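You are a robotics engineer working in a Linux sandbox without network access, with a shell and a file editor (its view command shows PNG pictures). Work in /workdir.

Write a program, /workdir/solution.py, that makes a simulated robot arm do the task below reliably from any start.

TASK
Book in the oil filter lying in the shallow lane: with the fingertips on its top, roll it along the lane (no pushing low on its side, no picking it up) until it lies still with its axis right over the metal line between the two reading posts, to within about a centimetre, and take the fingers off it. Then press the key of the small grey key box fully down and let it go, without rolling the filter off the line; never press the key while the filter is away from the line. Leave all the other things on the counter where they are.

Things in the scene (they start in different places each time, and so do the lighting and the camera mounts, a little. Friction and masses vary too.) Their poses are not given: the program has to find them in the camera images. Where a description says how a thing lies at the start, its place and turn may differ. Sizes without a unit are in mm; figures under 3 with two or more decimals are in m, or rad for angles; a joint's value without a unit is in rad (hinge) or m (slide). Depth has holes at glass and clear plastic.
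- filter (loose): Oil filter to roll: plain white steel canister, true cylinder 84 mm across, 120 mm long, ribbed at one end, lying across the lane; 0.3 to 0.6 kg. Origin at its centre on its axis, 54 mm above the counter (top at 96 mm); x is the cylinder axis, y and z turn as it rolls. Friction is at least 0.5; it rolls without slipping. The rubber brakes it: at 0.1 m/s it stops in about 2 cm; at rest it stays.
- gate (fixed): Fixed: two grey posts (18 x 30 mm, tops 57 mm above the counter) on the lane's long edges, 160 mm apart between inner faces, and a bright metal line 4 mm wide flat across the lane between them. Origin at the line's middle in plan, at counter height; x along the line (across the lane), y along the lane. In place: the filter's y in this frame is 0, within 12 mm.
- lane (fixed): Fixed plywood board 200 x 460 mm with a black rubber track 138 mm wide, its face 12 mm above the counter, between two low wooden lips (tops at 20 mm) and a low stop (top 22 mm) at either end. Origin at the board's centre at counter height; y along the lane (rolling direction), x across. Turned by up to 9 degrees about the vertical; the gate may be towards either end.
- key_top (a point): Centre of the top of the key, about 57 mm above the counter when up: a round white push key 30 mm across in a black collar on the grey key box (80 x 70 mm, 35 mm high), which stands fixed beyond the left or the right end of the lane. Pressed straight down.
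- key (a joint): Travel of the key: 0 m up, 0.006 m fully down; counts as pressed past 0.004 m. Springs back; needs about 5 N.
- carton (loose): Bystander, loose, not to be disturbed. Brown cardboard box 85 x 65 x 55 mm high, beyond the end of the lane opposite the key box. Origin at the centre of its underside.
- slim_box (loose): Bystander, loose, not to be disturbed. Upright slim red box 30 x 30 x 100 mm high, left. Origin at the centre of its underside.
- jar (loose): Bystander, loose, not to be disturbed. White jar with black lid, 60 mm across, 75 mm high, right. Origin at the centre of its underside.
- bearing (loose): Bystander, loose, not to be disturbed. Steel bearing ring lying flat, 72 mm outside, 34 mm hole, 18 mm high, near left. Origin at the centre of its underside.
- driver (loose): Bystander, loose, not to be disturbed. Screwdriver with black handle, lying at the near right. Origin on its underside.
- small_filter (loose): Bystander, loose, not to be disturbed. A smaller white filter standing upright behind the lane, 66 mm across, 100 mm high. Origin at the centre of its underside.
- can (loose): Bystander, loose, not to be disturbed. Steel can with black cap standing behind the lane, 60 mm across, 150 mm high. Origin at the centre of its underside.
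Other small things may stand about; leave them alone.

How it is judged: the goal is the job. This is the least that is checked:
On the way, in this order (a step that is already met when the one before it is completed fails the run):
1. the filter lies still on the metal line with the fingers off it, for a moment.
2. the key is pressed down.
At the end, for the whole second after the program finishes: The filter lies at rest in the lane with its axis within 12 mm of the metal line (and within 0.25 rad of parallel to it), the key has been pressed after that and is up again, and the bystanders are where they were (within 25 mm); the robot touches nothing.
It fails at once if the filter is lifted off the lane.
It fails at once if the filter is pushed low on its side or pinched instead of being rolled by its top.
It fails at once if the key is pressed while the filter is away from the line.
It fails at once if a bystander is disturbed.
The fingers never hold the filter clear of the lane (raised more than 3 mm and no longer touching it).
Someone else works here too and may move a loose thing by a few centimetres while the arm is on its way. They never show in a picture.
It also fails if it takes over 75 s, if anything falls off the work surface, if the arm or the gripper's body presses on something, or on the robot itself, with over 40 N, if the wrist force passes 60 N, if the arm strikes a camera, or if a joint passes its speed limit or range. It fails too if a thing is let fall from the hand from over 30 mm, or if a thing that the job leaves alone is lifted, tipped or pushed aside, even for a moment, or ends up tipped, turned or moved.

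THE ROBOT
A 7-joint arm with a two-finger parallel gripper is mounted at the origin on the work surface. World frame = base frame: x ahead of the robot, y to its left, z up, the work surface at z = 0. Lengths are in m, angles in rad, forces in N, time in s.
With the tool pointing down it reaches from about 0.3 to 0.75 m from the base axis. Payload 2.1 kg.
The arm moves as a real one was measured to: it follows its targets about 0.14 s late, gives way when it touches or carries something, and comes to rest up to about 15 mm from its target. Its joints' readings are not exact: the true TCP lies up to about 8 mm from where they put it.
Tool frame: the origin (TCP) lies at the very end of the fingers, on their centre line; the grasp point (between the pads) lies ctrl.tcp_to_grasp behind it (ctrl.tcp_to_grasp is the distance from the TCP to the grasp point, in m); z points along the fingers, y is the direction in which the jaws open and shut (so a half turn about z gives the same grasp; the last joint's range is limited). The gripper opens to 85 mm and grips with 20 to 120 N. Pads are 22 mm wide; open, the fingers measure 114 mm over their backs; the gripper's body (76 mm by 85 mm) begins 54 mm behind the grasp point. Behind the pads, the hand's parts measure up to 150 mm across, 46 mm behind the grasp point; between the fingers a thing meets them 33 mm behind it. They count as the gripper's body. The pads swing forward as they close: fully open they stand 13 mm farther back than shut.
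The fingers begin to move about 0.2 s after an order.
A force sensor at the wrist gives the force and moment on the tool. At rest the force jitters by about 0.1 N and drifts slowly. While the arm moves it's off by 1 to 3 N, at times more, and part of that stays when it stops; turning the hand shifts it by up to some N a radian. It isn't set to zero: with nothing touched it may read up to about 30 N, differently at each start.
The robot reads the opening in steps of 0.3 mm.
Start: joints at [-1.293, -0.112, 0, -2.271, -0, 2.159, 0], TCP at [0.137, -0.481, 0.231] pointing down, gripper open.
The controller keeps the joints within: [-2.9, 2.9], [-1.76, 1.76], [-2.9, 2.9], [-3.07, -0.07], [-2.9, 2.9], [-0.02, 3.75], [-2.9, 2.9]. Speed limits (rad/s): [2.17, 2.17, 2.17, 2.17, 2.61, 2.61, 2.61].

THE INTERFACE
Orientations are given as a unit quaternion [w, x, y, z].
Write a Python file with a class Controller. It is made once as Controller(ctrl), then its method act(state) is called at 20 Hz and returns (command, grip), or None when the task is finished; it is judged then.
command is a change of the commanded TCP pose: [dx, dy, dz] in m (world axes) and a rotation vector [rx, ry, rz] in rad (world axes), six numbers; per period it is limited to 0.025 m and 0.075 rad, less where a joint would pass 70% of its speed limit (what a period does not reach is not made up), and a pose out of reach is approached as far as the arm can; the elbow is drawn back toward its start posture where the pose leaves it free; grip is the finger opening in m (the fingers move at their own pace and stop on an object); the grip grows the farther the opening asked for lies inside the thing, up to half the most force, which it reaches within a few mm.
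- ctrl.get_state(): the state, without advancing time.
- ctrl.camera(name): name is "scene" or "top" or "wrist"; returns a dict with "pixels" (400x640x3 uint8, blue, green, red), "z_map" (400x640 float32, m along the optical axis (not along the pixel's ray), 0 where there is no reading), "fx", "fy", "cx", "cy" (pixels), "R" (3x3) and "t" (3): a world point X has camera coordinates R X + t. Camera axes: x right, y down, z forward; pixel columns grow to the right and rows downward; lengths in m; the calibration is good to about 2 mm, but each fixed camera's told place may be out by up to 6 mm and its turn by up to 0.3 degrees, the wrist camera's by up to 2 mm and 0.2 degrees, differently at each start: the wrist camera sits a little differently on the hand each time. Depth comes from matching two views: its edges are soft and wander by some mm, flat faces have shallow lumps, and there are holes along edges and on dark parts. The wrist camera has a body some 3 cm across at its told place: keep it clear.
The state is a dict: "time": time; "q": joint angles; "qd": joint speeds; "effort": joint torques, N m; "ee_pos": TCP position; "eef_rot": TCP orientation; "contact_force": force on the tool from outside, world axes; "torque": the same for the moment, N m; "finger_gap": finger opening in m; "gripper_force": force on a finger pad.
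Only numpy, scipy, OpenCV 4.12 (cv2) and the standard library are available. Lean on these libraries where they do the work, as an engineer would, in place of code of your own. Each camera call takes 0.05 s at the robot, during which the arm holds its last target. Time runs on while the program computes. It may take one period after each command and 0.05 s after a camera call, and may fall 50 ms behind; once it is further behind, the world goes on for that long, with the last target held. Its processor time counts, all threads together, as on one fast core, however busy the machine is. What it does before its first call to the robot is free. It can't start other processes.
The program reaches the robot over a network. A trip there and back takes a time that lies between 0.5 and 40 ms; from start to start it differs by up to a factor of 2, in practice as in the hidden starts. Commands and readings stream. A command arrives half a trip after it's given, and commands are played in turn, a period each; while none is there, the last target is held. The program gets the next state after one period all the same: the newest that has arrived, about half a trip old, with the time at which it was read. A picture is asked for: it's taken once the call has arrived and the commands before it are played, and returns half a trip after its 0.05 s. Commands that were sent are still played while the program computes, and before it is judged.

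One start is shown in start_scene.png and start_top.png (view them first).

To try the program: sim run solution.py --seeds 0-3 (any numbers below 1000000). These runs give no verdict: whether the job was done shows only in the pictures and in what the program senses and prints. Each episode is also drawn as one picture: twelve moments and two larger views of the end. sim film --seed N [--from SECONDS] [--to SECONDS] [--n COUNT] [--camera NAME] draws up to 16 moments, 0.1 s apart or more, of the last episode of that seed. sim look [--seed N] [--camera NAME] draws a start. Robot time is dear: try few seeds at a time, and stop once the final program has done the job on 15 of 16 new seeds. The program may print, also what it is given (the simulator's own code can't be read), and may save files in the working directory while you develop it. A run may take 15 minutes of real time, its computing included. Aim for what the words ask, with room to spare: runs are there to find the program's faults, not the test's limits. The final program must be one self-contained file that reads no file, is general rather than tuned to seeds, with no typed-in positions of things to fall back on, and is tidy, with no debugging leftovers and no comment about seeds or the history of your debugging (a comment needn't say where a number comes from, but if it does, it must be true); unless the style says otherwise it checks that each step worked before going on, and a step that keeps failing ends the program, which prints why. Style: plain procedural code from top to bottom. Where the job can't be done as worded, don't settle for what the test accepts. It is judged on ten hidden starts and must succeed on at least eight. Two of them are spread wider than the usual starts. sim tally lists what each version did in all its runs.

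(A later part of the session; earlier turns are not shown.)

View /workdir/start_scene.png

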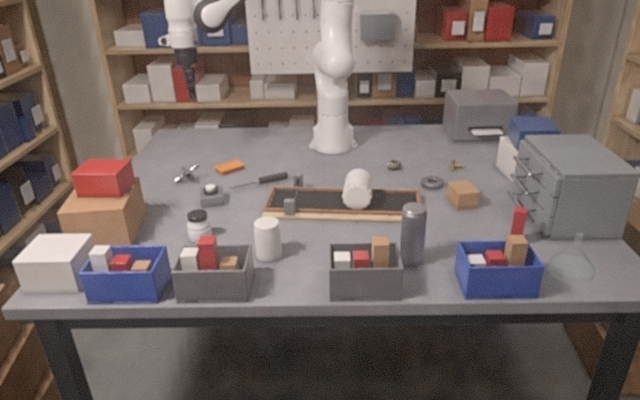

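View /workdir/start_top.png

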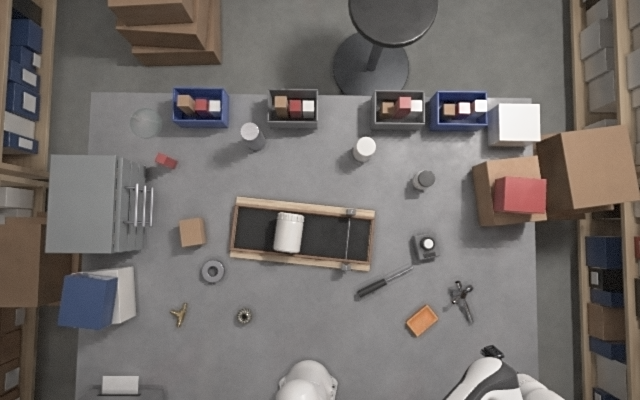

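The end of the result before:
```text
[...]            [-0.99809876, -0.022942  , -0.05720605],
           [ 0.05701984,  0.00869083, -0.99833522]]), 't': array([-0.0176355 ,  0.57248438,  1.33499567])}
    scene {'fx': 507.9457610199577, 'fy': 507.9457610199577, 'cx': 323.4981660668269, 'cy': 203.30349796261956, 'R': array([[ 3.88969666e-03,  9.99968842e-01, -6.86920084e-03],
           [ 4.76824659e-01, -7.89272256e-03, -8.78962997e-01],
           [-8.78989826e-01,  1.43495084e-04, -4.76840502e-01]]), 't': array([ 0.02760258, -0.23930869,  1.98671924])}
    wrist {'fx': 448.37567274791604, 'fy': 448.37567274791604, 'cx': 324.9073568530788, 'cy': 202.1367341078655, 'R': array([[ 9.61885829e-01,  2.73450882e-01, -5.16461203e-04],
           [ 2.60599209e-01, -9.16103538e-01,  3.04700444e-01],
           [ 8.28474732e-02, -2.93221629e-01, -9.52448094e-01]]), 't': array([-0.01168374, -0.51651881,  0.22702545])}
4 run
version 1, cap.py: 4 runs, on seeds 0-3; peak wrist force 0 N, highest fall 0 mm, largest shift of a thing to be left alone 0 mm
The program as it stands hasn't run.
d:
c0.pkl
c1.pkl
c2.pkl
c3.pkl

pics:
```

```bash
cd /workdir; cat > v.py <<'E'
import pickle,numpy as np,cv2,sys
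def cloud(c):
    z=c['z_map'];v,u=np.mgrid[:400,:640]
    P=np.stack([(u-c['cx'])/c['fx']*z,(v-c['cy'])/c['fy']*z,z],-1)
    return (P-c['t'])@c['R']
if __name__=='__main__':
  rows=[]
  for i in range(4):
    d=pickle.load(open(f'd/c{i}.pkl','rb'));c=d['top']
    W=cloud(c);h=cv2.applyColorMap(np.clip((W[...,2]+.02)/.13*255,0,255).astype(np.uint8),cv2.COLORMAP_TURBO);h[c['z_map']==0]=0
    rows.append(np.hstack([cv2.resize(a[140:320,150:490],None,fx=2.6,fy=2.6,interpolation=cv2.INTER_CUBIC) for a in (c['pixels'],h)]))
  cv2.imwrite('o.png',np.vstack(rows))
  cv2.imwrite('o2.png',np.hstack([d['wrist']['pixels'],d['scene']['pixels']]))
E
python3 v.py
```

View /workdir/o.png

View /workdir/o2.png

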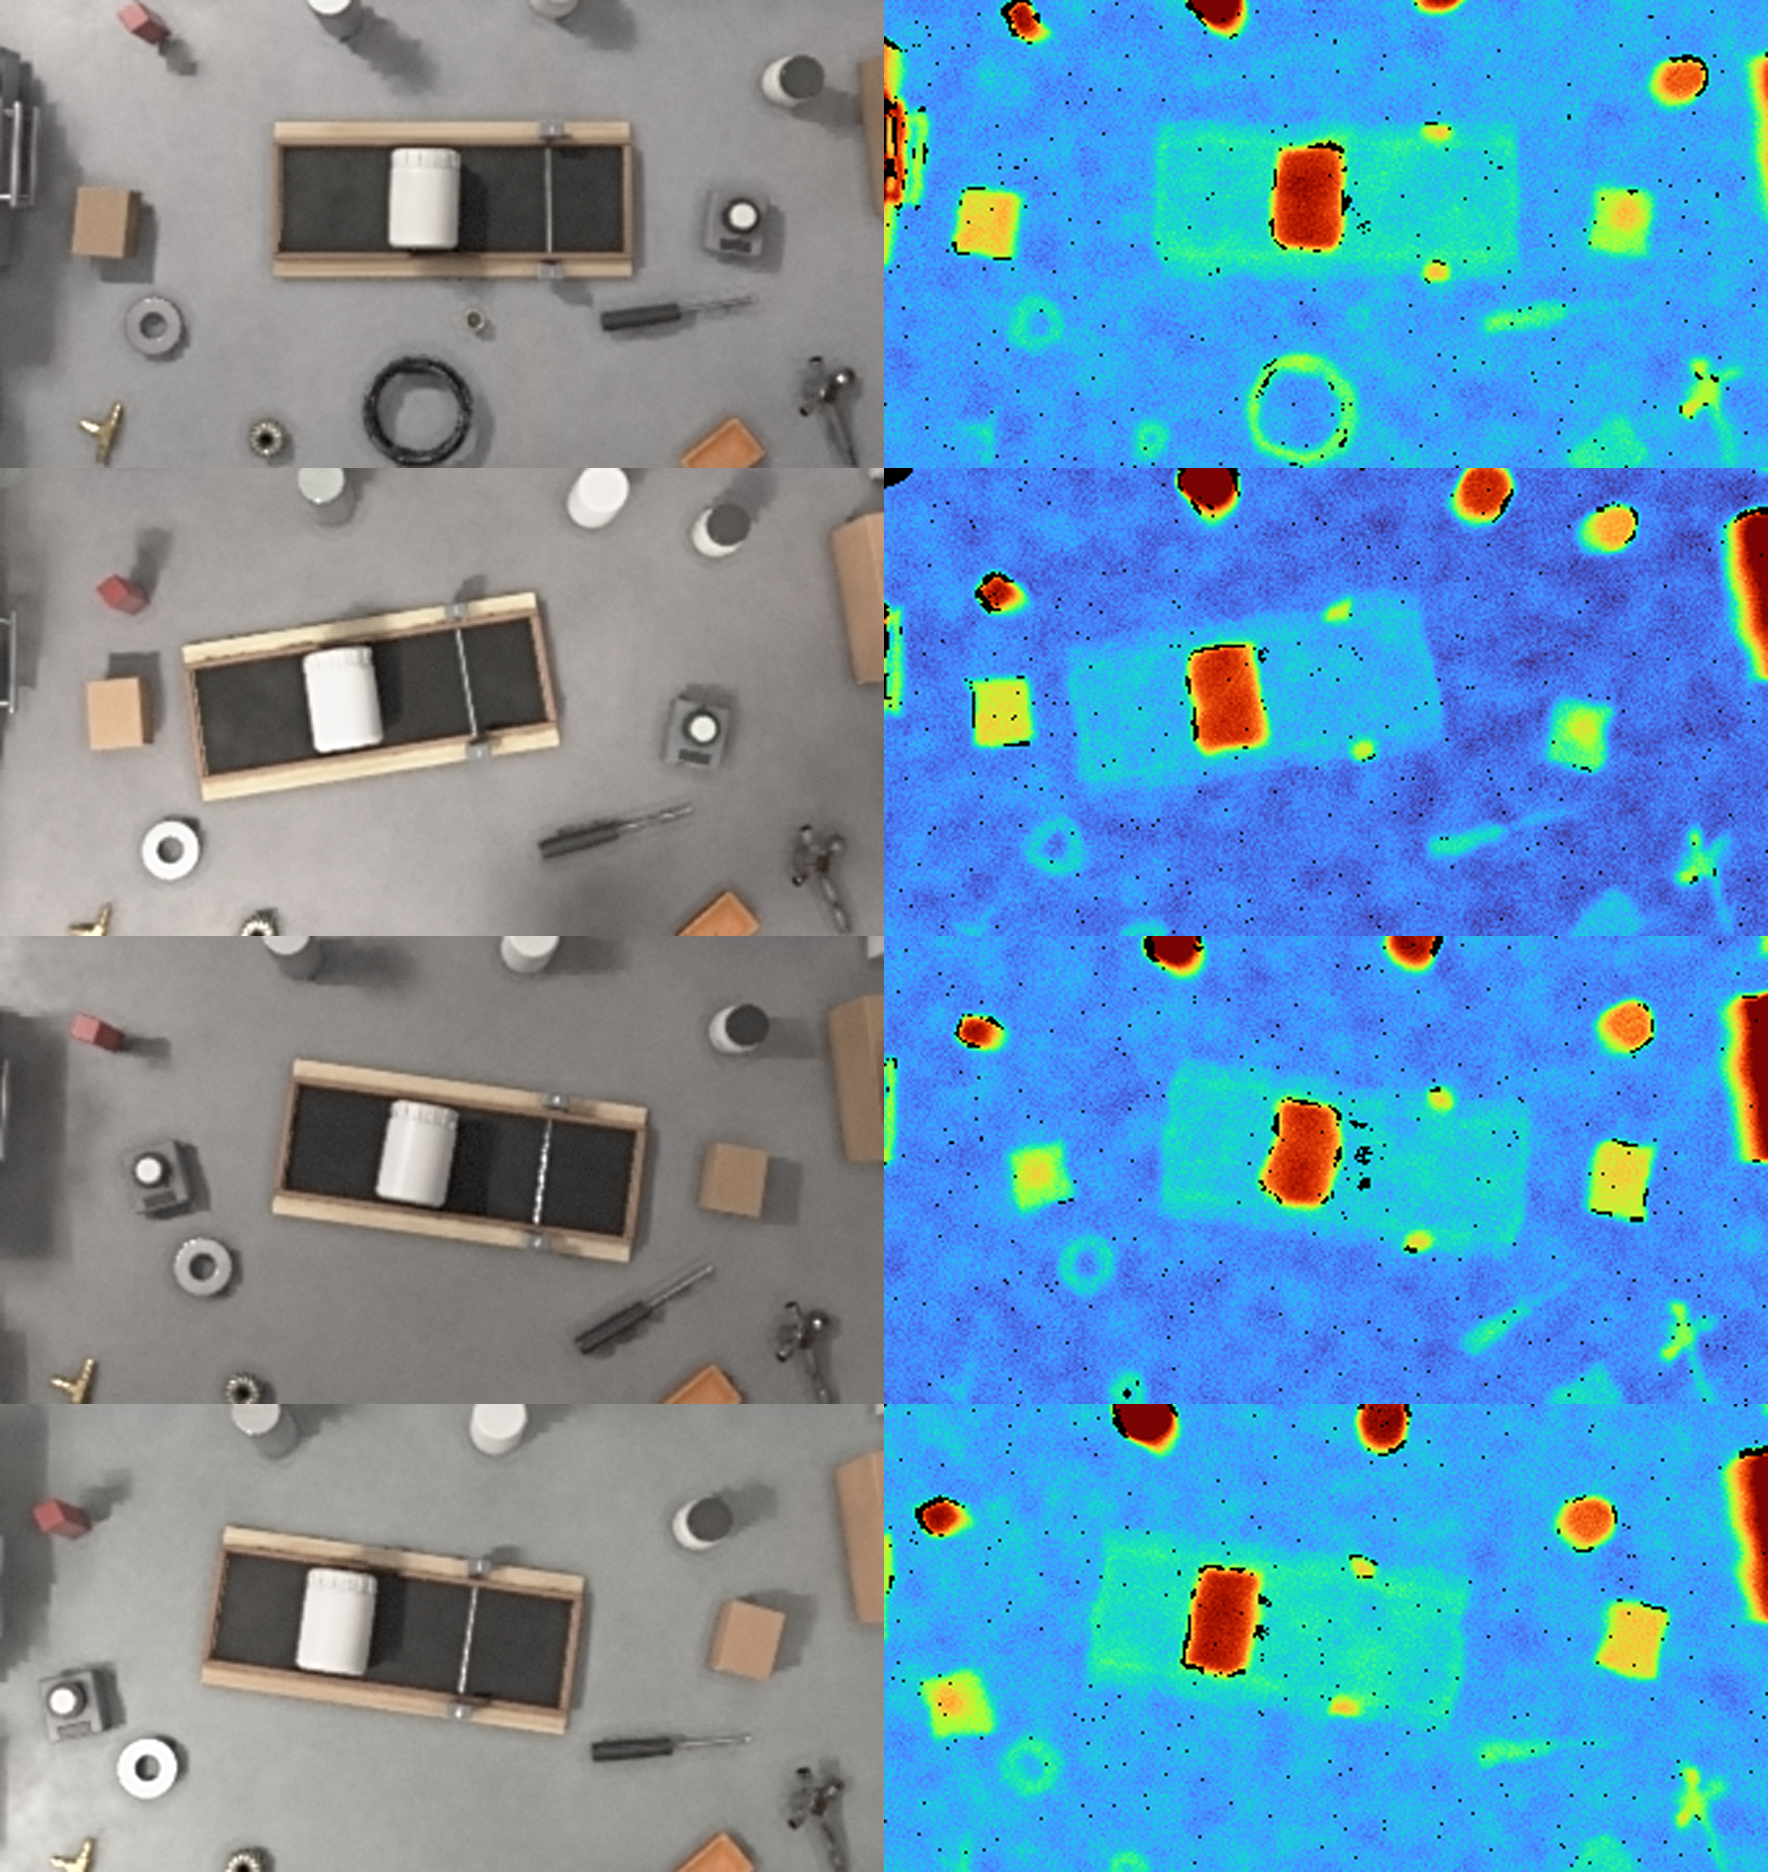

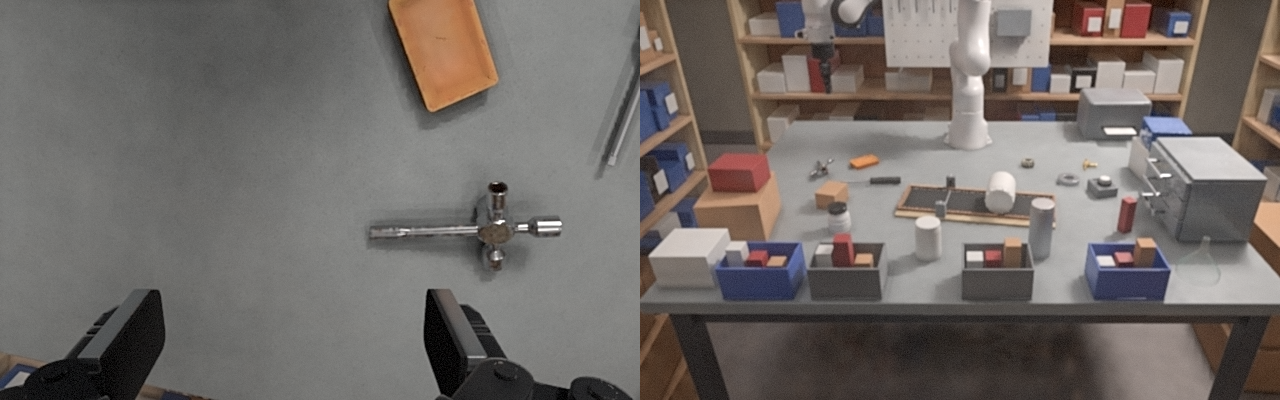

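```bash
cd /workdir; cat > per.py <<'E'
import cv2
import numpy as np
from scipy import ndimage, optimize
from scipy.spatial.transform import Rotation
RADIUS=.042; TRACK_Z=.012; AXIS_Z=.054; KEY_Z=.057
class Failure(Exception): pass

def frame(origin, yaw):
    """A frame on the counter: its origin and its x and y axes, in plan."""
    c, s = np.cos(yaw), np.sin(yaw)
    return np.array([origin, [c, s], [-s, c]], float)


def to_world(fr, x, y):
    return fr[0] + np.multiply.outer(x, fr[1]) + np.multiply.outer(y, fr[2])


def to_frame(fr, points):
    return (np.asarray(points)[..., :2] - fr[0]) @ fr[1:].T


def span(half, step):
    n = int(round(half / step))
    return np.arange(-n, n + 1) * step


def cloud(cam, step=1):
    z = cam["z_map"][::step, ::step]
    v, u = np.mgrid[:cam["z_map"].shape[0]:step, :cam["z_map"].shape[1]:step]
    rays = np.stack([(u - cam["cx"]) / cam["fx"], (v - cam["cy"]) / cam["fy"], np.ones(z.shape)], -1)
    return ((rays * z[..., None])[z > 0] - cam["t"]) @ cam["R"]


def plan_view(cam, image, fr, xs, ys, z):
    xy = to_world(fr, *np.meshgrid(xs, ys, indexing="ij"))
    p = xy @ cam["R"][:, :2].T + cam["R"][:, 2] * z + cam["t"]
    u = (cam["fx"] * p[..., 0] / p[..., 2] + cam["cx"]).astype(np.float32)
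    v = (cam["fy"] * p[..., 1] / p[..., 2] + cam["cy"]).astype(np.float32)
    return cv2.remap(image.astype(np.float32), u, v, cv2.INTER_LINEAR, borderMode=cv2.BORDER_REPLICATE)


def grey(cam):
    return cv2.cvtColor(cam["pixels"], cv2.COLOR_BGR2GRAY)


def find_lane(cam):
    step = 0.004
    xs, ys = span(0.36, step), span(0.56, step)
    x, y = np.abs(np.meshgrid(span(0.112, step), span(0.244, step), indexing="ij"))
    track = (x < 0.069) & (y < 0.22)
    wood = (x < 0.1) & (y < 0.23) & ~track
    b, g, r = cv2.split(cam["pixels"].astype(np.float32))
    warmth = (r - b) / (r + g + b + 60)
    best = (-1, None)
    for yaw in np.radians(np.arange(-20, 20.1, 1)):
        fr = frame((0.525, 0), yaw)
        score = sum(cv2.matchTemplate(plan_view(cam, image, fr, xs, ys, TRACK_Z), shape.astype(np.float32), cv2.TM_CCOEFF_NORMED)
                    for image, shape in ((warmth, wood), (grey(cam), ~track))) / 2
        i, j = np.unravel_index(score.argmax(), score.shape)
        if score[i, j] > best[0]:
            best = score[i, j], frame(to_world(fr, xs[i + x.shape[0] // 2], ys[j + x.shape[1] // 2]), yaw)
    print('lane',best[0])
    return best[1]
E
cat > t.py <<'E'
from per import *
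import pickle,time
for i in range(4):
    d=pickle.load(open(f'd/c{i}.pkl','rb'));c=d['top']
    t=time.time();L=find_lane(c);print(L.round(3).tolist(),time.time()-t)
    P=cloud(c);q=to_frame(L,P)
    m=(abs(q[:,0])<.04)&(abs(q[:,1])<.2)&(P[:,2]>.07);print(q[m].mean(0),P[m].mean(0))
E
python3 t.py
cat per.py > e1.py; cat >> e1.py <<'E'
import pickle
class Controller:
    def __init__(s,ctrl):
        s.c=ctrl; s.log=[]; s.imgs=[]; s.g=s.run(); s.st=None
    def act(s,st):
        s.st=st
        if not s.log: s.cmd=st['ee_pos'].copy(); s.rot=Rotation.from_quat(st['eef_rot'],scalar_first=True)
        s.log.append(np.r_[st['time'],s.cmd,st['ee_pos'],st['contact_force'],st['finger_gap'],st['eef_rot']])
        try: return next(s.g)
        except StopIteration:
            pickle.dump((np.array(s.log),s.imgs),open('e1.pkl','wb')); return None
    def go(s,p,T,rot=None):
        n=int(T*20);p0=s.cmd.copy();rv=np.zeros(3) if rot is None else (rot*s.rot.inv()).as_rotvec()
        if rot is not None: s.rot=rot
        a0=0
        for k in range(1,n+1):
            a=(1-np.cos(np.pi*k/n))/2
            d=(p-p0)*(a-a0); s.cmd=s.cmd+d
            yield np.r_[d,rv*(a-a0)],0.0
            a0=a
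    def wait(s,T):
        for k in range(int(T*20)): yield np.zeros(6),0.0
    def snap(s):
        s.imgs.append({n:s.c.camera(n) for n in('wrist','top')}|{'st':s.st})
    def run(s):
        c=s.c.camera('top');L=find_lane(c);s.imgs.append({'top':c,'L':L})
        P=cloud(c);q=to_frame(L,P)
        m=(abs(q[:,0])<.04)&(abs(q[:,1])<.2)&(P[:,2]>.07);f=P[m].mean(0)
        rot=Rotation.from_matrix(np.array([[*L[1],0],[*-L[2],0],[0,0,-1]]).T)
        yield from s.go(np.r_[f[:2],.22],2.5,rot); yield from s.wait(1); s.snap()
        yield from s.go(np.r_[f[:2],.135],1); yield from s.wait(1); s.snap()
        for d in ([0,-.08,0],[0,.08,0],[0,.005,0],[0,-.005,0],[0,0,.005],[0,0,-.005]):
            yield from s.go(s.cmd+d,1.5 if abs(d[1])>.01 else .2); yield from s.wait(1)
            if abs(d[1])>.01: s.snap()
        f0=s.st['contact_force'].copy()
        for k in range(160):
            if s.st['contact_force'][2]-f0[2]>7: break
            yield from s.go(s.cmd+[0,0,-.0006],.05)
        yield from s.wait(1); s.snap()
        yield from s.go(s.cmd+np.r_[-L[2]*.025,0],1.5); yield from s.wait(1); s.snap()
        yield from s.go(s.cmd+[0,0,.03],1); yield from s.wait(1); s.snap()
        yield from s.go(s.cmd+[0,0,.06],1)
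        yield from s.go(np.r_[.47,-.37,.17],2); yield from s.wait(1); s.snap()
E
sim run e1.py --seeds 0
```

```text
lane 0.62279296
[[0.522, -0.024], [0.999, 0.035], [-0.035, 0.999]] 0.36035704612731934
[-0.00053889  0.03550586] [0.52006232 0.01134045 0.09582962]
lane 0.59299386
[[0.504, 0.074], [0.993, 0.122], [-0.122, 0.993]] 0.3278636932373047
[-0.00080192  0.02936303] [0.49945298 0.10301751 0.09005458]
lane 0.60190976
[[0.514, -0.059], [0.993, -0.122], [0.122, 0.993]] 0.3612029552459717
[-0.00121504  0.05391879] [ 0.51908272 -0.00540033  0.09080294]
lane 0.6237348
[[0.509, 0.027], [0.988, -0.156], [0.156, 0.988]] 0.36913418769836426
[-0.0001773   0.06341715] [0.51874617 0.08949732 0.09656213]
seed 0: ran (31.96 s, 0.23 s of it while the program computed)
  peaks (forces smoothed over 0.04 s; joint_speed as a share of its limit): {'wrist_N': 14.71, 'joint_speed': 0.32}
  printed:
    lane 0.6237348
seed 0 drawn, picture: /workdir/pics/film_5_0.png
1 run
```

```bash
cd /workdir; cat > p.py <<'E'
import pickle,numpy as np,cv2
from v import cloud
log,imgs=pickle.load(open('e1.pkl','rb'))
np.set_printoptions(linewidth=200,precision=1,suppress=True)
for r in log[::3]: print(f'{r[0]:.2f}',r[1:4]*1e3,(r[4:7]-r[1:4])*1e3,r[7:10]-log[0,7:10],round(r[10]*1e3,1))
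rows=[]
for d in [imgs[i] for i in (1,2,3,5,7,8)]:
    c=d['wrist'];W=cloud(c);h=cv2.applyColorMap(np.clip((W[...,2]+.02)/.13*255,0,255).astype(np.uint8),cv2.COLORMAP_TURBO);h[c['z_map']==0]=0
    rows.append(np.hstack([c['pixels'],h,d['top']['pixels']]))
cv2.imwrite('o.png',np.vstack(rows))
E
python3 p.py; python3 -c "import matplotlib"
```

View /workdir/o.png

```text
0.00 [ 137.1 -480.8  231. ] [0. 0. 0.] [0. 0. 0.] 85.3
0.44 [ 140.5 -475.7  230.9] [-3.4 -5.   0.1] [-0.3 -0.1  0.1] 85.3
0.59 [ 150.5 -460.8  230.6] [-11.1 -18.1  -0.9] [-1.2 -0.1  0. ] 77.7
0.74 [ 166.8 -436.4  230.1] [-17.7 -33.6  -4.9] [-1.6 -1.1 -0.2] 56.4
0.89 [ 188.8 -403.5  229.5] [-22.3 -46.8  -7.4] [-0.9 -1.4 -0.9] 33.4
1.04 [ 215.8 -363.2  228.7] [-25.7 -56.7  -6.7] [-0.4 -0.3  0.3] 9.6
1.19 [ 246.7 -317.1  227.8] [-27.1 -62.8  -4.8] [-0.3 -0.7  0. ] 0.0
1.34 [ 280.5 -266.6  226.9] [-28.  -65.9  -3.4] [-0.9  0.1 -1.1] 0.0
1.49 [ 316.  -213.5  225.8] [-29.1 -66.6  -2.9] [-0.1  0.3  0.1] 0.0
1.64 [ 351.8 -159.9  224.8] [-30.6 -65.   -2.5] [ 0.1 -0.   1.4] 0.0
1.79 [ 386.9 -107.5  223.8] [-33.6 -61.   -2.7] [-0.3  0.2 -0.8] 0.0
1.94 [419.9 -58.3 222.8] [-41.3 -56.5  -1.5] [ 0.4  0.2 -0.6] 0.0
2.09 [449.6 -13.9 222. ] [-44.3 -52.1   2.5] [-0.6  0.4 -0. ] 0.0
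2.24 [475.   24.1 221.3] [-41.9 -43.2   4.5] [-0.3 -0.   0.4] 0.0
2.39 [495.1  54.2 220.7] [-36.8 -35.    4.1] [-0.8 -0.1 -0.4] 0.0
2.54 [509.4  75.5 220.3] [-29.3 -26.3   2.4] [-1.4  0.2  0.1] 0.0
2.69 [517.2  87.2 220. ] [-19.8 -15.5   0.2] [-0.6  0.3 -0.2] 0.0
2.84 [518.7  89.5 220. ] [-10.   -2.8  -2.1] [-0.2  0.4 -0.1] 0.0
2.99 [518.7  89.5 220. ] [-5.2  1.8 -3.3] [-0.5 -0.  -0.1] 0.0
3.14 [518.7  89.5 220. ] [-4.1  0.7 -3.2] [-0.5 -0.3 -0.1] 0.0
3.29 [518.7  89.5 220. ] [-3.9  0.2 -3. ] [-0.7 -0.2 -0.1] 0.0
3.44 [518.7  89.5 220. ] [-3.9  0.5 -2.8] [-0.7 -0.2 -0. ] 0.0
3.59 [518.7  89.5 220. ] [-3.9  0.7 -2.6] [-0.9 -0.  -0. ] 0.0
3.74 [518.7  89.5 220. ] [-3.9  0.7 -2.5] [-0.9 -0.3 -0.1] 0.0
4.05 [518.7  89.5 217.9] [-3.9  0.9 -0.2] [-0.8 -0.1 -0.2] 0.0
4.20 [518.7  89.5 207.6] [-4.   0.6  9.6] [-0.7 -0.2  0.5] 0.0
4.35 [518.7  89.5 190.6] [-4.1  0.4 21.2] [-0.8 -0.5  0.4] 0.0
4.50 [518.7  89.5 170.9] [-2.6  0.5 26.8] [-0.5 -0.2  0.4] 0.0
4.65 [518.7  89.5 152.5] [-2.2  0.5 24.2] [-0.3 -0.2 -0.2] 0.0
4.80 [518.7  89.5 139.6] [-2.4  0.5 16.4] [-0.9 -0.4 -0.7] 0.0
4.95 [518.7  89.5 135. ] [-2.5  0.7  5.8] [-0.6 -0.1 -0.6] 0.0
5.10 [518.7  89.5 135. ] [-2.2  1.  -1.1] [-0.9 -0.2 -0.7] 0.0
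5.25 [518.7  89.5 135. ] [-2.   1.  -1.7] [-0.9 -0.6  0.3] 0.0
5.40 [518.7  89.5 135. ] [-1.9  1.  -1.8] [-0.9 -0.1 -0.1] 0.0
5.55 [518.7  89.5 135. ] [-1.8  0.8 -1.9] [-0.7 -0.3  0.3] 0.0
5.70 [518.7  89.5 135. ] [-1.8  0.6 -2.1] [-0.9 -0.2  0.1] 0.0
5.85 [518.7  89.5 135. ] [-1.7  0.3 -2.2] [-0.7 -0.3  0.1] 0.0
6.17 [518.7  89.3 135. ] [-1.7  0.4 -2.3] [-0.9 -0.1  0.2] 0.0
6.32 [518.7  86.  135. ] [-1.6  3.3 -2.4] [-0.8 -0.1  0. ] 0.0
6.47 [518.7  79.2 135. ] [-1.2  7.6 -2.5] [-1.   0.   0.2] 0.0
6.62 [518.7  69.5 135. ] [-0.3 11.5 -2.6] [-0.8  0.4  0. ] 0.0
6.77 [518.7  57.8 135. ] [ 0.9 14.1 -2.8] [-0.8 -0.1 -0.1] 0.0
6.92 [518.7  45.3 135. ] [ 1.9 15.3 -3.3] [-1.2 -0.   0.4] 0.0
7.07 [518.7  33.2 135. ] [ 2.5 15.4 -4.1] [-0.8 -0.2  0.2] 0.0
7.22 [518.7  22.7 135. ] [ 2.9 14.3 -4.7] [-0.8  0.2 -0.1] 0.0
7.37 [518.7  14.9 135. ] [ 3.2 11.2 -5.2] [-0.6 -0.1  0. ] 0.0
7.52 [518.7  10.4 135. ] [ 3.4  7.  -5.4] [-0.5 -0.3  0.1] 0.0
7.67 [518.7   9.5 135. ] [ 3.5  2.9 -5.5] [-0.8 -0.3 -0.3] 0.0
7.82 [518.7   9.5 135. ] [ 3.5  1.7 -5.5] [-0.6  0.1 -0.1] 0.0
7.97 [518.7   9.5 135. ] [ 3.5  1.7 -5.5] [-0.6 -0.  -0.1] 0.0
8.12 [518.7   9.5 135. ] [ 3.5  1.7 -5.5] [-0.6  0.1 -0. ] 0.0
8.27 [518.7   9.5 135. ] [ 3.5  1.5 -5.5] [-0.6  0.2  0. ] 0.0
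8.42 [518.7   9.5 135. ] [ 3.5  1.2 -5.5] [-0.6 -0.   0. ] 0.0
8.57 [518.7   9.5 135. ] [ 3.6  0.9 -5.5] [-0.6  0.   0. ] 0.0
8.88 [518.7  10.4 135. ] [ 3.6 -0.4 -5.5] [-0.7 -0.2 -0.1] 0.0
9.03 [518.7  14.9 135. ] [ 3.6 -4.8 -5.5] [-0.6 -0.2  0.1] 0.0
9.18 [518.7  22.7 135. ] [  3.6 -10.9  -5.5] [-0.7 -0.6  0.1] 0.0
9.32 [518.7  33.2 135. ] [  3.4 -15.4  -5.5] [-0.5 -0.4 -0. ] 0.0
9.47 [518.7  45.3 135. ] [  3.1 -18.   -5.5] [-0.5 -0.8  0.3] 0.0
9.62 [518.7  57.8 135. ] [  2.4 -18.1  -5.4] [ 0.1 -0.3  0.3] 0.0
9.78 [518.7  69.5 135. ] [  1.4 -16.6  -5.4] [-0.7 -0.2  0. ] 0.0
9.93 [518.7  79.2 135. ] [  0.1 -14.2  -5.3] [-0.6  0.  -0.2] 0.0
10.07 [518.7  86.  135. ] [ -1.  -11.2  -5.2] [-0.8  0.3  0. ] 0.0
10.22 [518.7  89.3 135. ] [-2.  -7.6 -5.2] [-1.1  0.2  0.2] 0.0
10.38 [518.7  89.5 135. ] [-2.5 -4.3 -5.2] [-0.7 -0.1  0.1] 0.0
10.53 [518.7  89.5 135. ] [-2.6 -3.6 -5.2] [-0.7 -0.3 -0. ] 0.0
10.68 [518.7  89.5 135. ] [-2.6 -3.6 -5.2] [-0.7 -0.1  0.1] 0.0
10.82 [518.7  89.5 135. ] [-2.6 -3.5 -5.2] [-0.7 -0.4  0. ] 0.0
10.97 [518.7  89.5 135. ] [-2.7 -3.2 -5.2] [-0.7 -0.4  0.1] 0.0
11.12 [518.7  89.5 135. ] [-2.7 -2.8 -5.2] [-0.7 -0.3 -0.1] 0.0
11.28 [518.7  89.5 135. ] [-2.7 -2.7 -5.2] [-0.9 -0.2 -0.1] 0.0
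11.59 [518.7  93.8 135. ] [-2.7 -6.9 -5.2] [-0.8 -0.4  0.1] 0.0
11.74 [518.7  94.5 135. ] [-3.1 -5.2 -5.2] [-0.5 -0.7  0. ] 0.0
11.89 [518.7  94.5 135. ] [-3.5 -2.6 -5.2] [-0.4 -0.3 -0.2] 0.0
12.04 [518.7  94.5 135. ] [-3.6 -2.4 -5.2] [-0.6 -0.2 -0. ] 0.0
12.19 [518.7  94.5 135. ] [-3.5 -3.  -5.2] [-0.6 -0.3 -0.1] 0.0
12.34 [518.7  94.5 135. ] [-3.4 -3.3 -5.2] [-0.6 -0.2 -0. ] 0.0
12.49 [518.7  94.5 135. ] [-3.4 -3.2 -5.2] [-0.6 -0.1  0.1] 0.0
12.64 [518.7  94.5 135. ] [-3.4 -3.2 -5.2] [-0.6 -0.1  0.1] 0.0
12.79 [518.7  90.2 135. ] [-3.4  0.8 -5.2] [-0.6  0.3  0. ] 0.0
12.94 [518.7  89.5 135. ] [-3.  -0.8 -5.2] [-0.6 -0.4  0. ] 0.0
13.09 [518.7  89.5 135. ] [-2.6 -2.8 -5.2] [-0.6 -0.2  0.1] 0.0
13.24 [518.7  89.5 135. ] [-2.6 -3.  -5.2] [-0.7 -0.2  0.1] 0.0
13.39 [518.7  89.5 135. ] [-2.6 -2.8 -5.2] [-0.5 -0.2  0.1] 0.0
13.54 [518.7  89.5 135. ] [-2.6 -2.7 -5.2] [-0.9 -0.2  0.1] 0.0
13.69 [518.7  89.5 135. ] [-2.6 -2.8 -5.2] [-0.7 -0.   0.3] 0.0
13.84 [518.7  89.5 135. ] [-2.6 -2.8 -5.2] [-0.8 -0.2  0. ] 0.0
13.99 [518.7  89.5 139.3] [-2.6 -2.9 -9.5] [-0.8 -0.2  0.1] 0.0
14.14 [518.7  89.5 140. ] [-1.5 -2.7 -9.4] [-0.7  0.  -0.2] 0.0
14.29 [518.7  89.5 140. ] [-0.4 -2.5 -8.4] [-0.7  0.   0.1] 0.0
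14.44 [518.7  89.5 140. ] [-0.2 -2.5 -8.3] [-0.8 -0.2  0. ] 0.0
14.59 [518.7  89.5 140. ] [-0.2 -2.5 -8.3] [-0.8 -0.1 -0.1] 0.0
14.74 [518.7  89.5 140. ] [-0.2 -2.5 -8.3] [-0.8 -0.2 -0.1] 0.0
14.89 [518.7  89.5 140. ] [-0.2 -2.6 -8.3] [-0.9 -0.2  0.2] 0.0
15.04 [518.7  89.5 140. ] [-0.2 -2.6 -8.3] [-0.9 -0.2 -0.1] 0.0
15.19 [518.7  89.5 135.7] [-0.2 -2.6 -4. ] [-0.8 -0.1  0. ] 0.0
15.34 [518.7  89.5 135. ] [-0.2 -2.6 -3.3] [-0.9 -0.2  0. ] 0.0
15.49 [518.7  89.5 135. ] [-0.2 -2.6 -3.3] [-0.8 -0.2 -0.1] 0.0
15.64 [518.7  89.5 135. ] [-0.2 -2.6 -3.3] [-0.8 -0.3  0. ] 0.0
15.79 [518.7  89.5 135. ] [-0.2 -2.6 -3.3] [-0.6 -0.2 -0.1] 0.0
15.94 [518.7  89.5 135. ] [-0.2 -2.6 -3.3] [-0.8 -0.1 -0. ] 0.0
16.09 [518.7  89.5 135. ] [-0.2 -2.6 -3.3] [-0.8 -0.3  0.1] 0.0
16.24 [518.7  89.5 135. ] [-0.2 -2.6 -3.3] [-0.9 -0.3  0.1] 0.0
16.39 [518.7  89.5 133.2] [-0.2 -2.6 -1.5] [-0.8 -0.2  0.1] 0.0
16.54 [518.7  89.5 131.4] [-0.2 -2.7  0.3] [-0.9 -0.3  0. ] 0.0
16.69 [518.7  89.5 129.6] [-0.2 -2.7  2.1] [-0.9 -0.  -0. ] 0.0
16.84 [518.7  89.5 127.8] [-0.6 -2.7  3.5] [-0.5 -0.2 -0. ] 0.0
16.99 [518.7  89.5 126. ] [-1.  -2.8  4. ] [-0.7 -0.4  0.2] 0.0
17.14 [518.7  89.5 124.2] [-1.1 -2.8  3.8] [-0.6  0.1  0.3] 0.0
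17.29 [518.7  89.5 122.4] [-1.1 -2.8  3.6] [-0.8 -0.4  0.1] 0.0
17.44 [518.7  89.5 120.6] [-1.  -2.7  3.5] [-0.8 -0.5 -0.1] 0.0
17.59 [518.7  89.5 118.8] [-1.  -2.7  3.6] [-0.8 -0.1 -0.2] 0.0
17.74 [518.7  89.5 117. ] [-1.  -2.7  3.6] [-1.1 -0.2  0.1] 0.0
17.89 [518.7  89.5 115.2] [-1.  -2.7  3.6] [-0.7  0.2  0.1] 0.0
18.04 [518.7  89.5 113.4] [-1.  -2.7  3.6] [-0.6 -0.2  0.2] 0.0
18.19 [518.7  89.5 111.6] [-0.9 -2.7  3.6] [-0.9 -0.4  0.1] 0.0
18.34 [518.7  89.5 109.8] [-0.9 -2.6  3.6] [-0.7 -0.4  0.1] 0.0
18.49 [518.7  89.5 108. ] [-0.9 -2.6  3.6] [-0.6 -0.2  0.2] 0.0
18.64 [518.7  89.5 106.2] [-0.9 -2.6  3.6] [-1.  -0.1  0.2] 0.0
18.79 [518.7  89.5 104.4] [-0.9 -2.6  3.6] [-0.6 -0.2  0.1] 0.0
18.94 [518.7  89.5 102.6] [-0.9 -2.6  3.6] [-0.5 -0.3  0.2] 0.0
19.09 [518.7  89.5 100.8] [-0.9 -2.6  3.6] [-0.7 -0.5 -0.1] 0.0
19.24 [518.7  89.5  99. ] [-0.9 -2.5  3.6] [-1.   0.   0.2] 0.0
19.39 [518.7  89.5  97.2] [-0.9 -2.5  3.7] [-0.8 -0.1 -0. ] 0.0
19.54 [518.7  89.5  95.4] [-0.8 -2.5  3.7] [-0.7 -0.3  0.3] 0.0
19.69 [518.7  89.5  93.6] [-0.8 -2.5  3.7] [-0.6 -0.2  0.1] 0.0
19.84 [518.7  89.5  91.8] [-0.8 -2.5  3.7] [-1.3 -0.3  2.2] -0.0
19.99 [518.7  89.5  90. ] [-0.7 -2.3  5.4] [-2.  -0.2  4.5] -0.0
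20.14 [518.7  89.5  88.2] [-0.7 -2.1  7.2] [-2.4 -0.4  4.4] -0.0
20.29 [518.7  89.5  86.4] [-0.7 -2.1  8.9] [-2.7 -0.3  5.7] -0.0
20.44 [518.7  89.5  84.6] [-0.7 -2.  10.7] [-3.1 -0.2  7.1] -0.0
20.59 [518.7  89.5  84. ] [-0.6 -1.8 11.3] [-3.4 -0.4  8.3] -0.0
20.74 [518.7  89.5  84. ] [-0.6 -1.8 11.3] [-3.8 -0.3  8.1] -0.0
20.89 [518.7  89.5  84. ] [-0.6 -1.7 11.3] [-3.7 -0.4  8.2] -0.0
21.04 [518.7  89.5  84. ] [-0.6 -1.7 11.3] [-3.7 -0.3  8.3] -0.0
21.19 [518.7  89.5  84. ] [-0.6 -1.7 11.3] [-3.5 -0.4  8.3] -0.0
21.34 [518.7  89.5  84. ] [-0.6 -1.7 11.3] [-3.6 -0.4  8.2] -0.0
21.49 [518.7  89.5  84. ] [-0.6 -1.7 11.3] [-3.7 -0.2  8.3] -0.0
21.80 [518.7  88.9  84. ] [-0.5 -1.1 11.3] [-3.6 -0.2  8.2] -0.0
21.95 [518.4  87.1  84. ] [-0.2  0.5 11.2] [-4.  -0.1  8.8] -0.0
22.10 [517.9  84.4  84. ] [ 0.2  2.3 11.1] [-5.5 -0.1 11.3] -0.0
22.25 [517.4  81.   84. ] [ 0.6  4.1 10.9] [-7.4 -0.1 13.4] -0.0
22.40 [516.8  77.2  84. ] [ 0.9  5.4 10.7] [-6.8 -0.  13. ] -0.0
22.55 [516.2  73.3  84. ] [ 1.   5.7 10.4] [-6.3 -0.7 12. ] -0.0
22.70 [515.6  69.9  84. ] [1.  5.1 9.9] [-5.7 -0.8 11.8] -0.0
22.85 [515.2  67.2  84. ] [1.  4.  9.3] [-5.2 -0.9 11.2] -0.0
23.00 [514.9  65.4  84. ] [0.9 2.4 8.8] [-5.6 -1.5 11.2] -0.0
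23.15 [514.8  64.8  84. ] [0.7 0.5 8.3] [-5.2 -1.5 10.8] -0.0
23.30 [514.8  64.8  84. ] [ 0.6 -0.6  8.1] [-5.3 -1.5 10.9] -0.0
23.45 [514.8  64.8  84. ] [ 0.5 -0.7  8.1] [-5.3 -1.6 10.8] -0.0
23.60 [514.8  64.8  84. ] [ 0.5 -0.7  8.1] [-5.2 -1.4 10.8] -0.0
23.75 [514.8  64.8  84. ] [ 0.5 -0.7  8.1] [-5.5 -1.4 10.7] -0.0
23.90 [514.8  64.8  84. ] [ 0.5 -0.7  8.1] [-5.2 -1.4 10.8] -0.0
24.05 [514.8  64.8  84. ] [ 0.5 -0.7  8.1] [-5.2 -1.5 10.7] -0.0
24.37 [514.8  64.8  84.2] [ 0.5 -0.8  7.9] [-5.3 -1.4 10.8] -0.0
24.52 [514.8  64.8  86.9] [ 0.5 -0.8  5.3] [-5.2 -1.5 10.1] -0.0
24.67 [514.8  64.8  92.2] [ 0.6 -0.8  0.1] [-4.8 -1.1  7.5] -0.0
24.82 [514.8  64.8  99. ] [ 0.7 -0.8 -6.5] [-4.3 -0.5  4.1] -0.0
24.97 [514.8  64.8 105.8] [  0.9  -0.8 -12.8] [-0.9  0.1  0.1] -0.0
25.12 [514.8  64.8 111.1] [  2.   -0.6 -15.7] [-0.8 -0.3 -0.3] 0.0
25.27 [514.8  64.8 113.8] [  4.1  -0.3 -13.4] [-0.6 -0.6  0. ] 0.0
25.42 [514.8  64.8 114. ] [ 4.7 -0.2 -9.5] [-0.6  0.1  0.2] 0.0
25.57 [514.8  64.8 114. ] [ 4.9 -0.2 -8.1] [-0.7 -0.3 -0. ] 0.0
25.72 [514.8  64.8 114. ] [ 4.8 -0.2 -8.1] [-0.9  0.   0. ] 0.0
25.87 [514.8  64.8 114. ] [ 4.8 -0.2 -8.1] [-0.8 -0.2  0.1] 0.0
26.02 [514.8  64.8 114. ] [ 4.8 -0.2 -8.1] [-0.7 -0.2  0.1] 0.0
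26.17 [514.8  64.8 114. ] [ 4.8 -0.2 -8.1] [-0.8 -0.1  0.2] 0.0
26.32 [514.8  64.8 114. ] [ 4.8 -0.2 -8.1] [-0.7 -0.2  0.1] 0.0
26.62 [514.8  64.8 117.3] [  4.8  -0.2 -11.4] [-0.6 -0.4  0.2] 0.0
26.77 [514.8  64.8 126.4] [  4.2  -0.3 -19.5] [-0.8 -0.2 -0.5] 0.0
26.93 [514.8  64.8 139.3] [  3.3  -0.4 -26.3] [-1.   0.2 -0.6] 0.0
27.07 [514.8  64.8 153.3] [  3.3  -0.4 -27.7] [-0.2 -0.2 -0.3] 0.0
27.23 [514.8  64.8 165.2] [  3.6  -0.4 -24.2] [-0.7 -0.1  0.1] 0.0
27.38 [514.8  64.8 172.5] [  3.5  -0.5 -17.7] [-0.6 -0.   0.1] 0.0
27.52 [514.8  64.1 174. ] [  3.2   0.1 -10.2] [-0.5  0.   0.6] 0.0
27.68 [513.7  54.2 173.9] [ 3.9  9.8 -7.4] [-0.9  0.4  0.1] 0.0
27.82 [511.5  32.8 173.7] [ 6.3 25.3 -7.4] [-0.8  1.1  0.1] 0.0
27.98 [508.3   1.1 173.4] [10.8 37.6 -7.3] [-0.5  0.8 -0.2] 0.0
28.12 [504.1 -39.  173. ] [14.4 44.9 -7.6] [-0.2  1.2  0.2] 0.0
28.27 [499.3 -85.4 172.6] [15.3 49.3 -7.4] [-1.4  0.4 -0.3] 0.0
28.43 [ 494.2 -135.5  172.2] [14.1 51.7 -6.7] [-1.3 -0.3  0.7] 0.0
28.57 [ 488.9 -186.6  171.7] [ 8.7 52.6 -6. ] [ 0.2 -0.2 -0.6] 0.0
28.73 [ 483.8 -235.8  171.2] [ 1.9 51.8 -2.6] [-1.4  0.1  0.4] 0.0
28.88 [ 479.2 -280.4  170.8] [-2.2 48.8  1.5] [-2.2 -1.1 -0. ] 0.0
29.02 [ 475.4 -317.9  170.5] [-4.3 43.   2.6] [-0.4  0.6  0.9] 0.0
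29.18 [ 472.4 -346.3  170.2] [-5.  34.   1.5] [-0.4 -1.3 -0.1] 0.0
29.32 [ 470.6 -364.   170.1] [-5.4 22.  -0.4] [-0.3 -1.1  0.7] 0.0
29.48 [ 470. -370.  170.] [-6.3  7.6 -1.9] [-0.6 -0.6 -0.2] 0.0
29.62 [ 470. -370.  170.] [-6.1 -1.4 -2.8] [-0.9 -0.5 -0.5] 0.0
29.77 [ 470. -370.  170.] [-4.  -0.9 -3. ] [-1.   0.3  0.3] 0.0
29.93 [ 470. -370.  170.] [-2.3  0.8 -3. ] [-0.5  0.1 -0.1] 0.0
30.07 [ 470. -370.  170.] [-1.8  1.3 -3.2] [-0.6 -0.1  0.2] 0.0
30.23 [ 470. -370.  170.] [-1.7  1.3 -3.4] [-0.7 -0.1  0.1] 0.0
30.38 [ 470. -370.  170.] [-1.4  1.5 -3.5] [-0.6 -0.1  0. ] 0.0
Traceback (most recent call last):
  File "<string>", line 1, in <module>
    import matplotlib
ModuleNotFoundError: No module named 'matplotlib'
```

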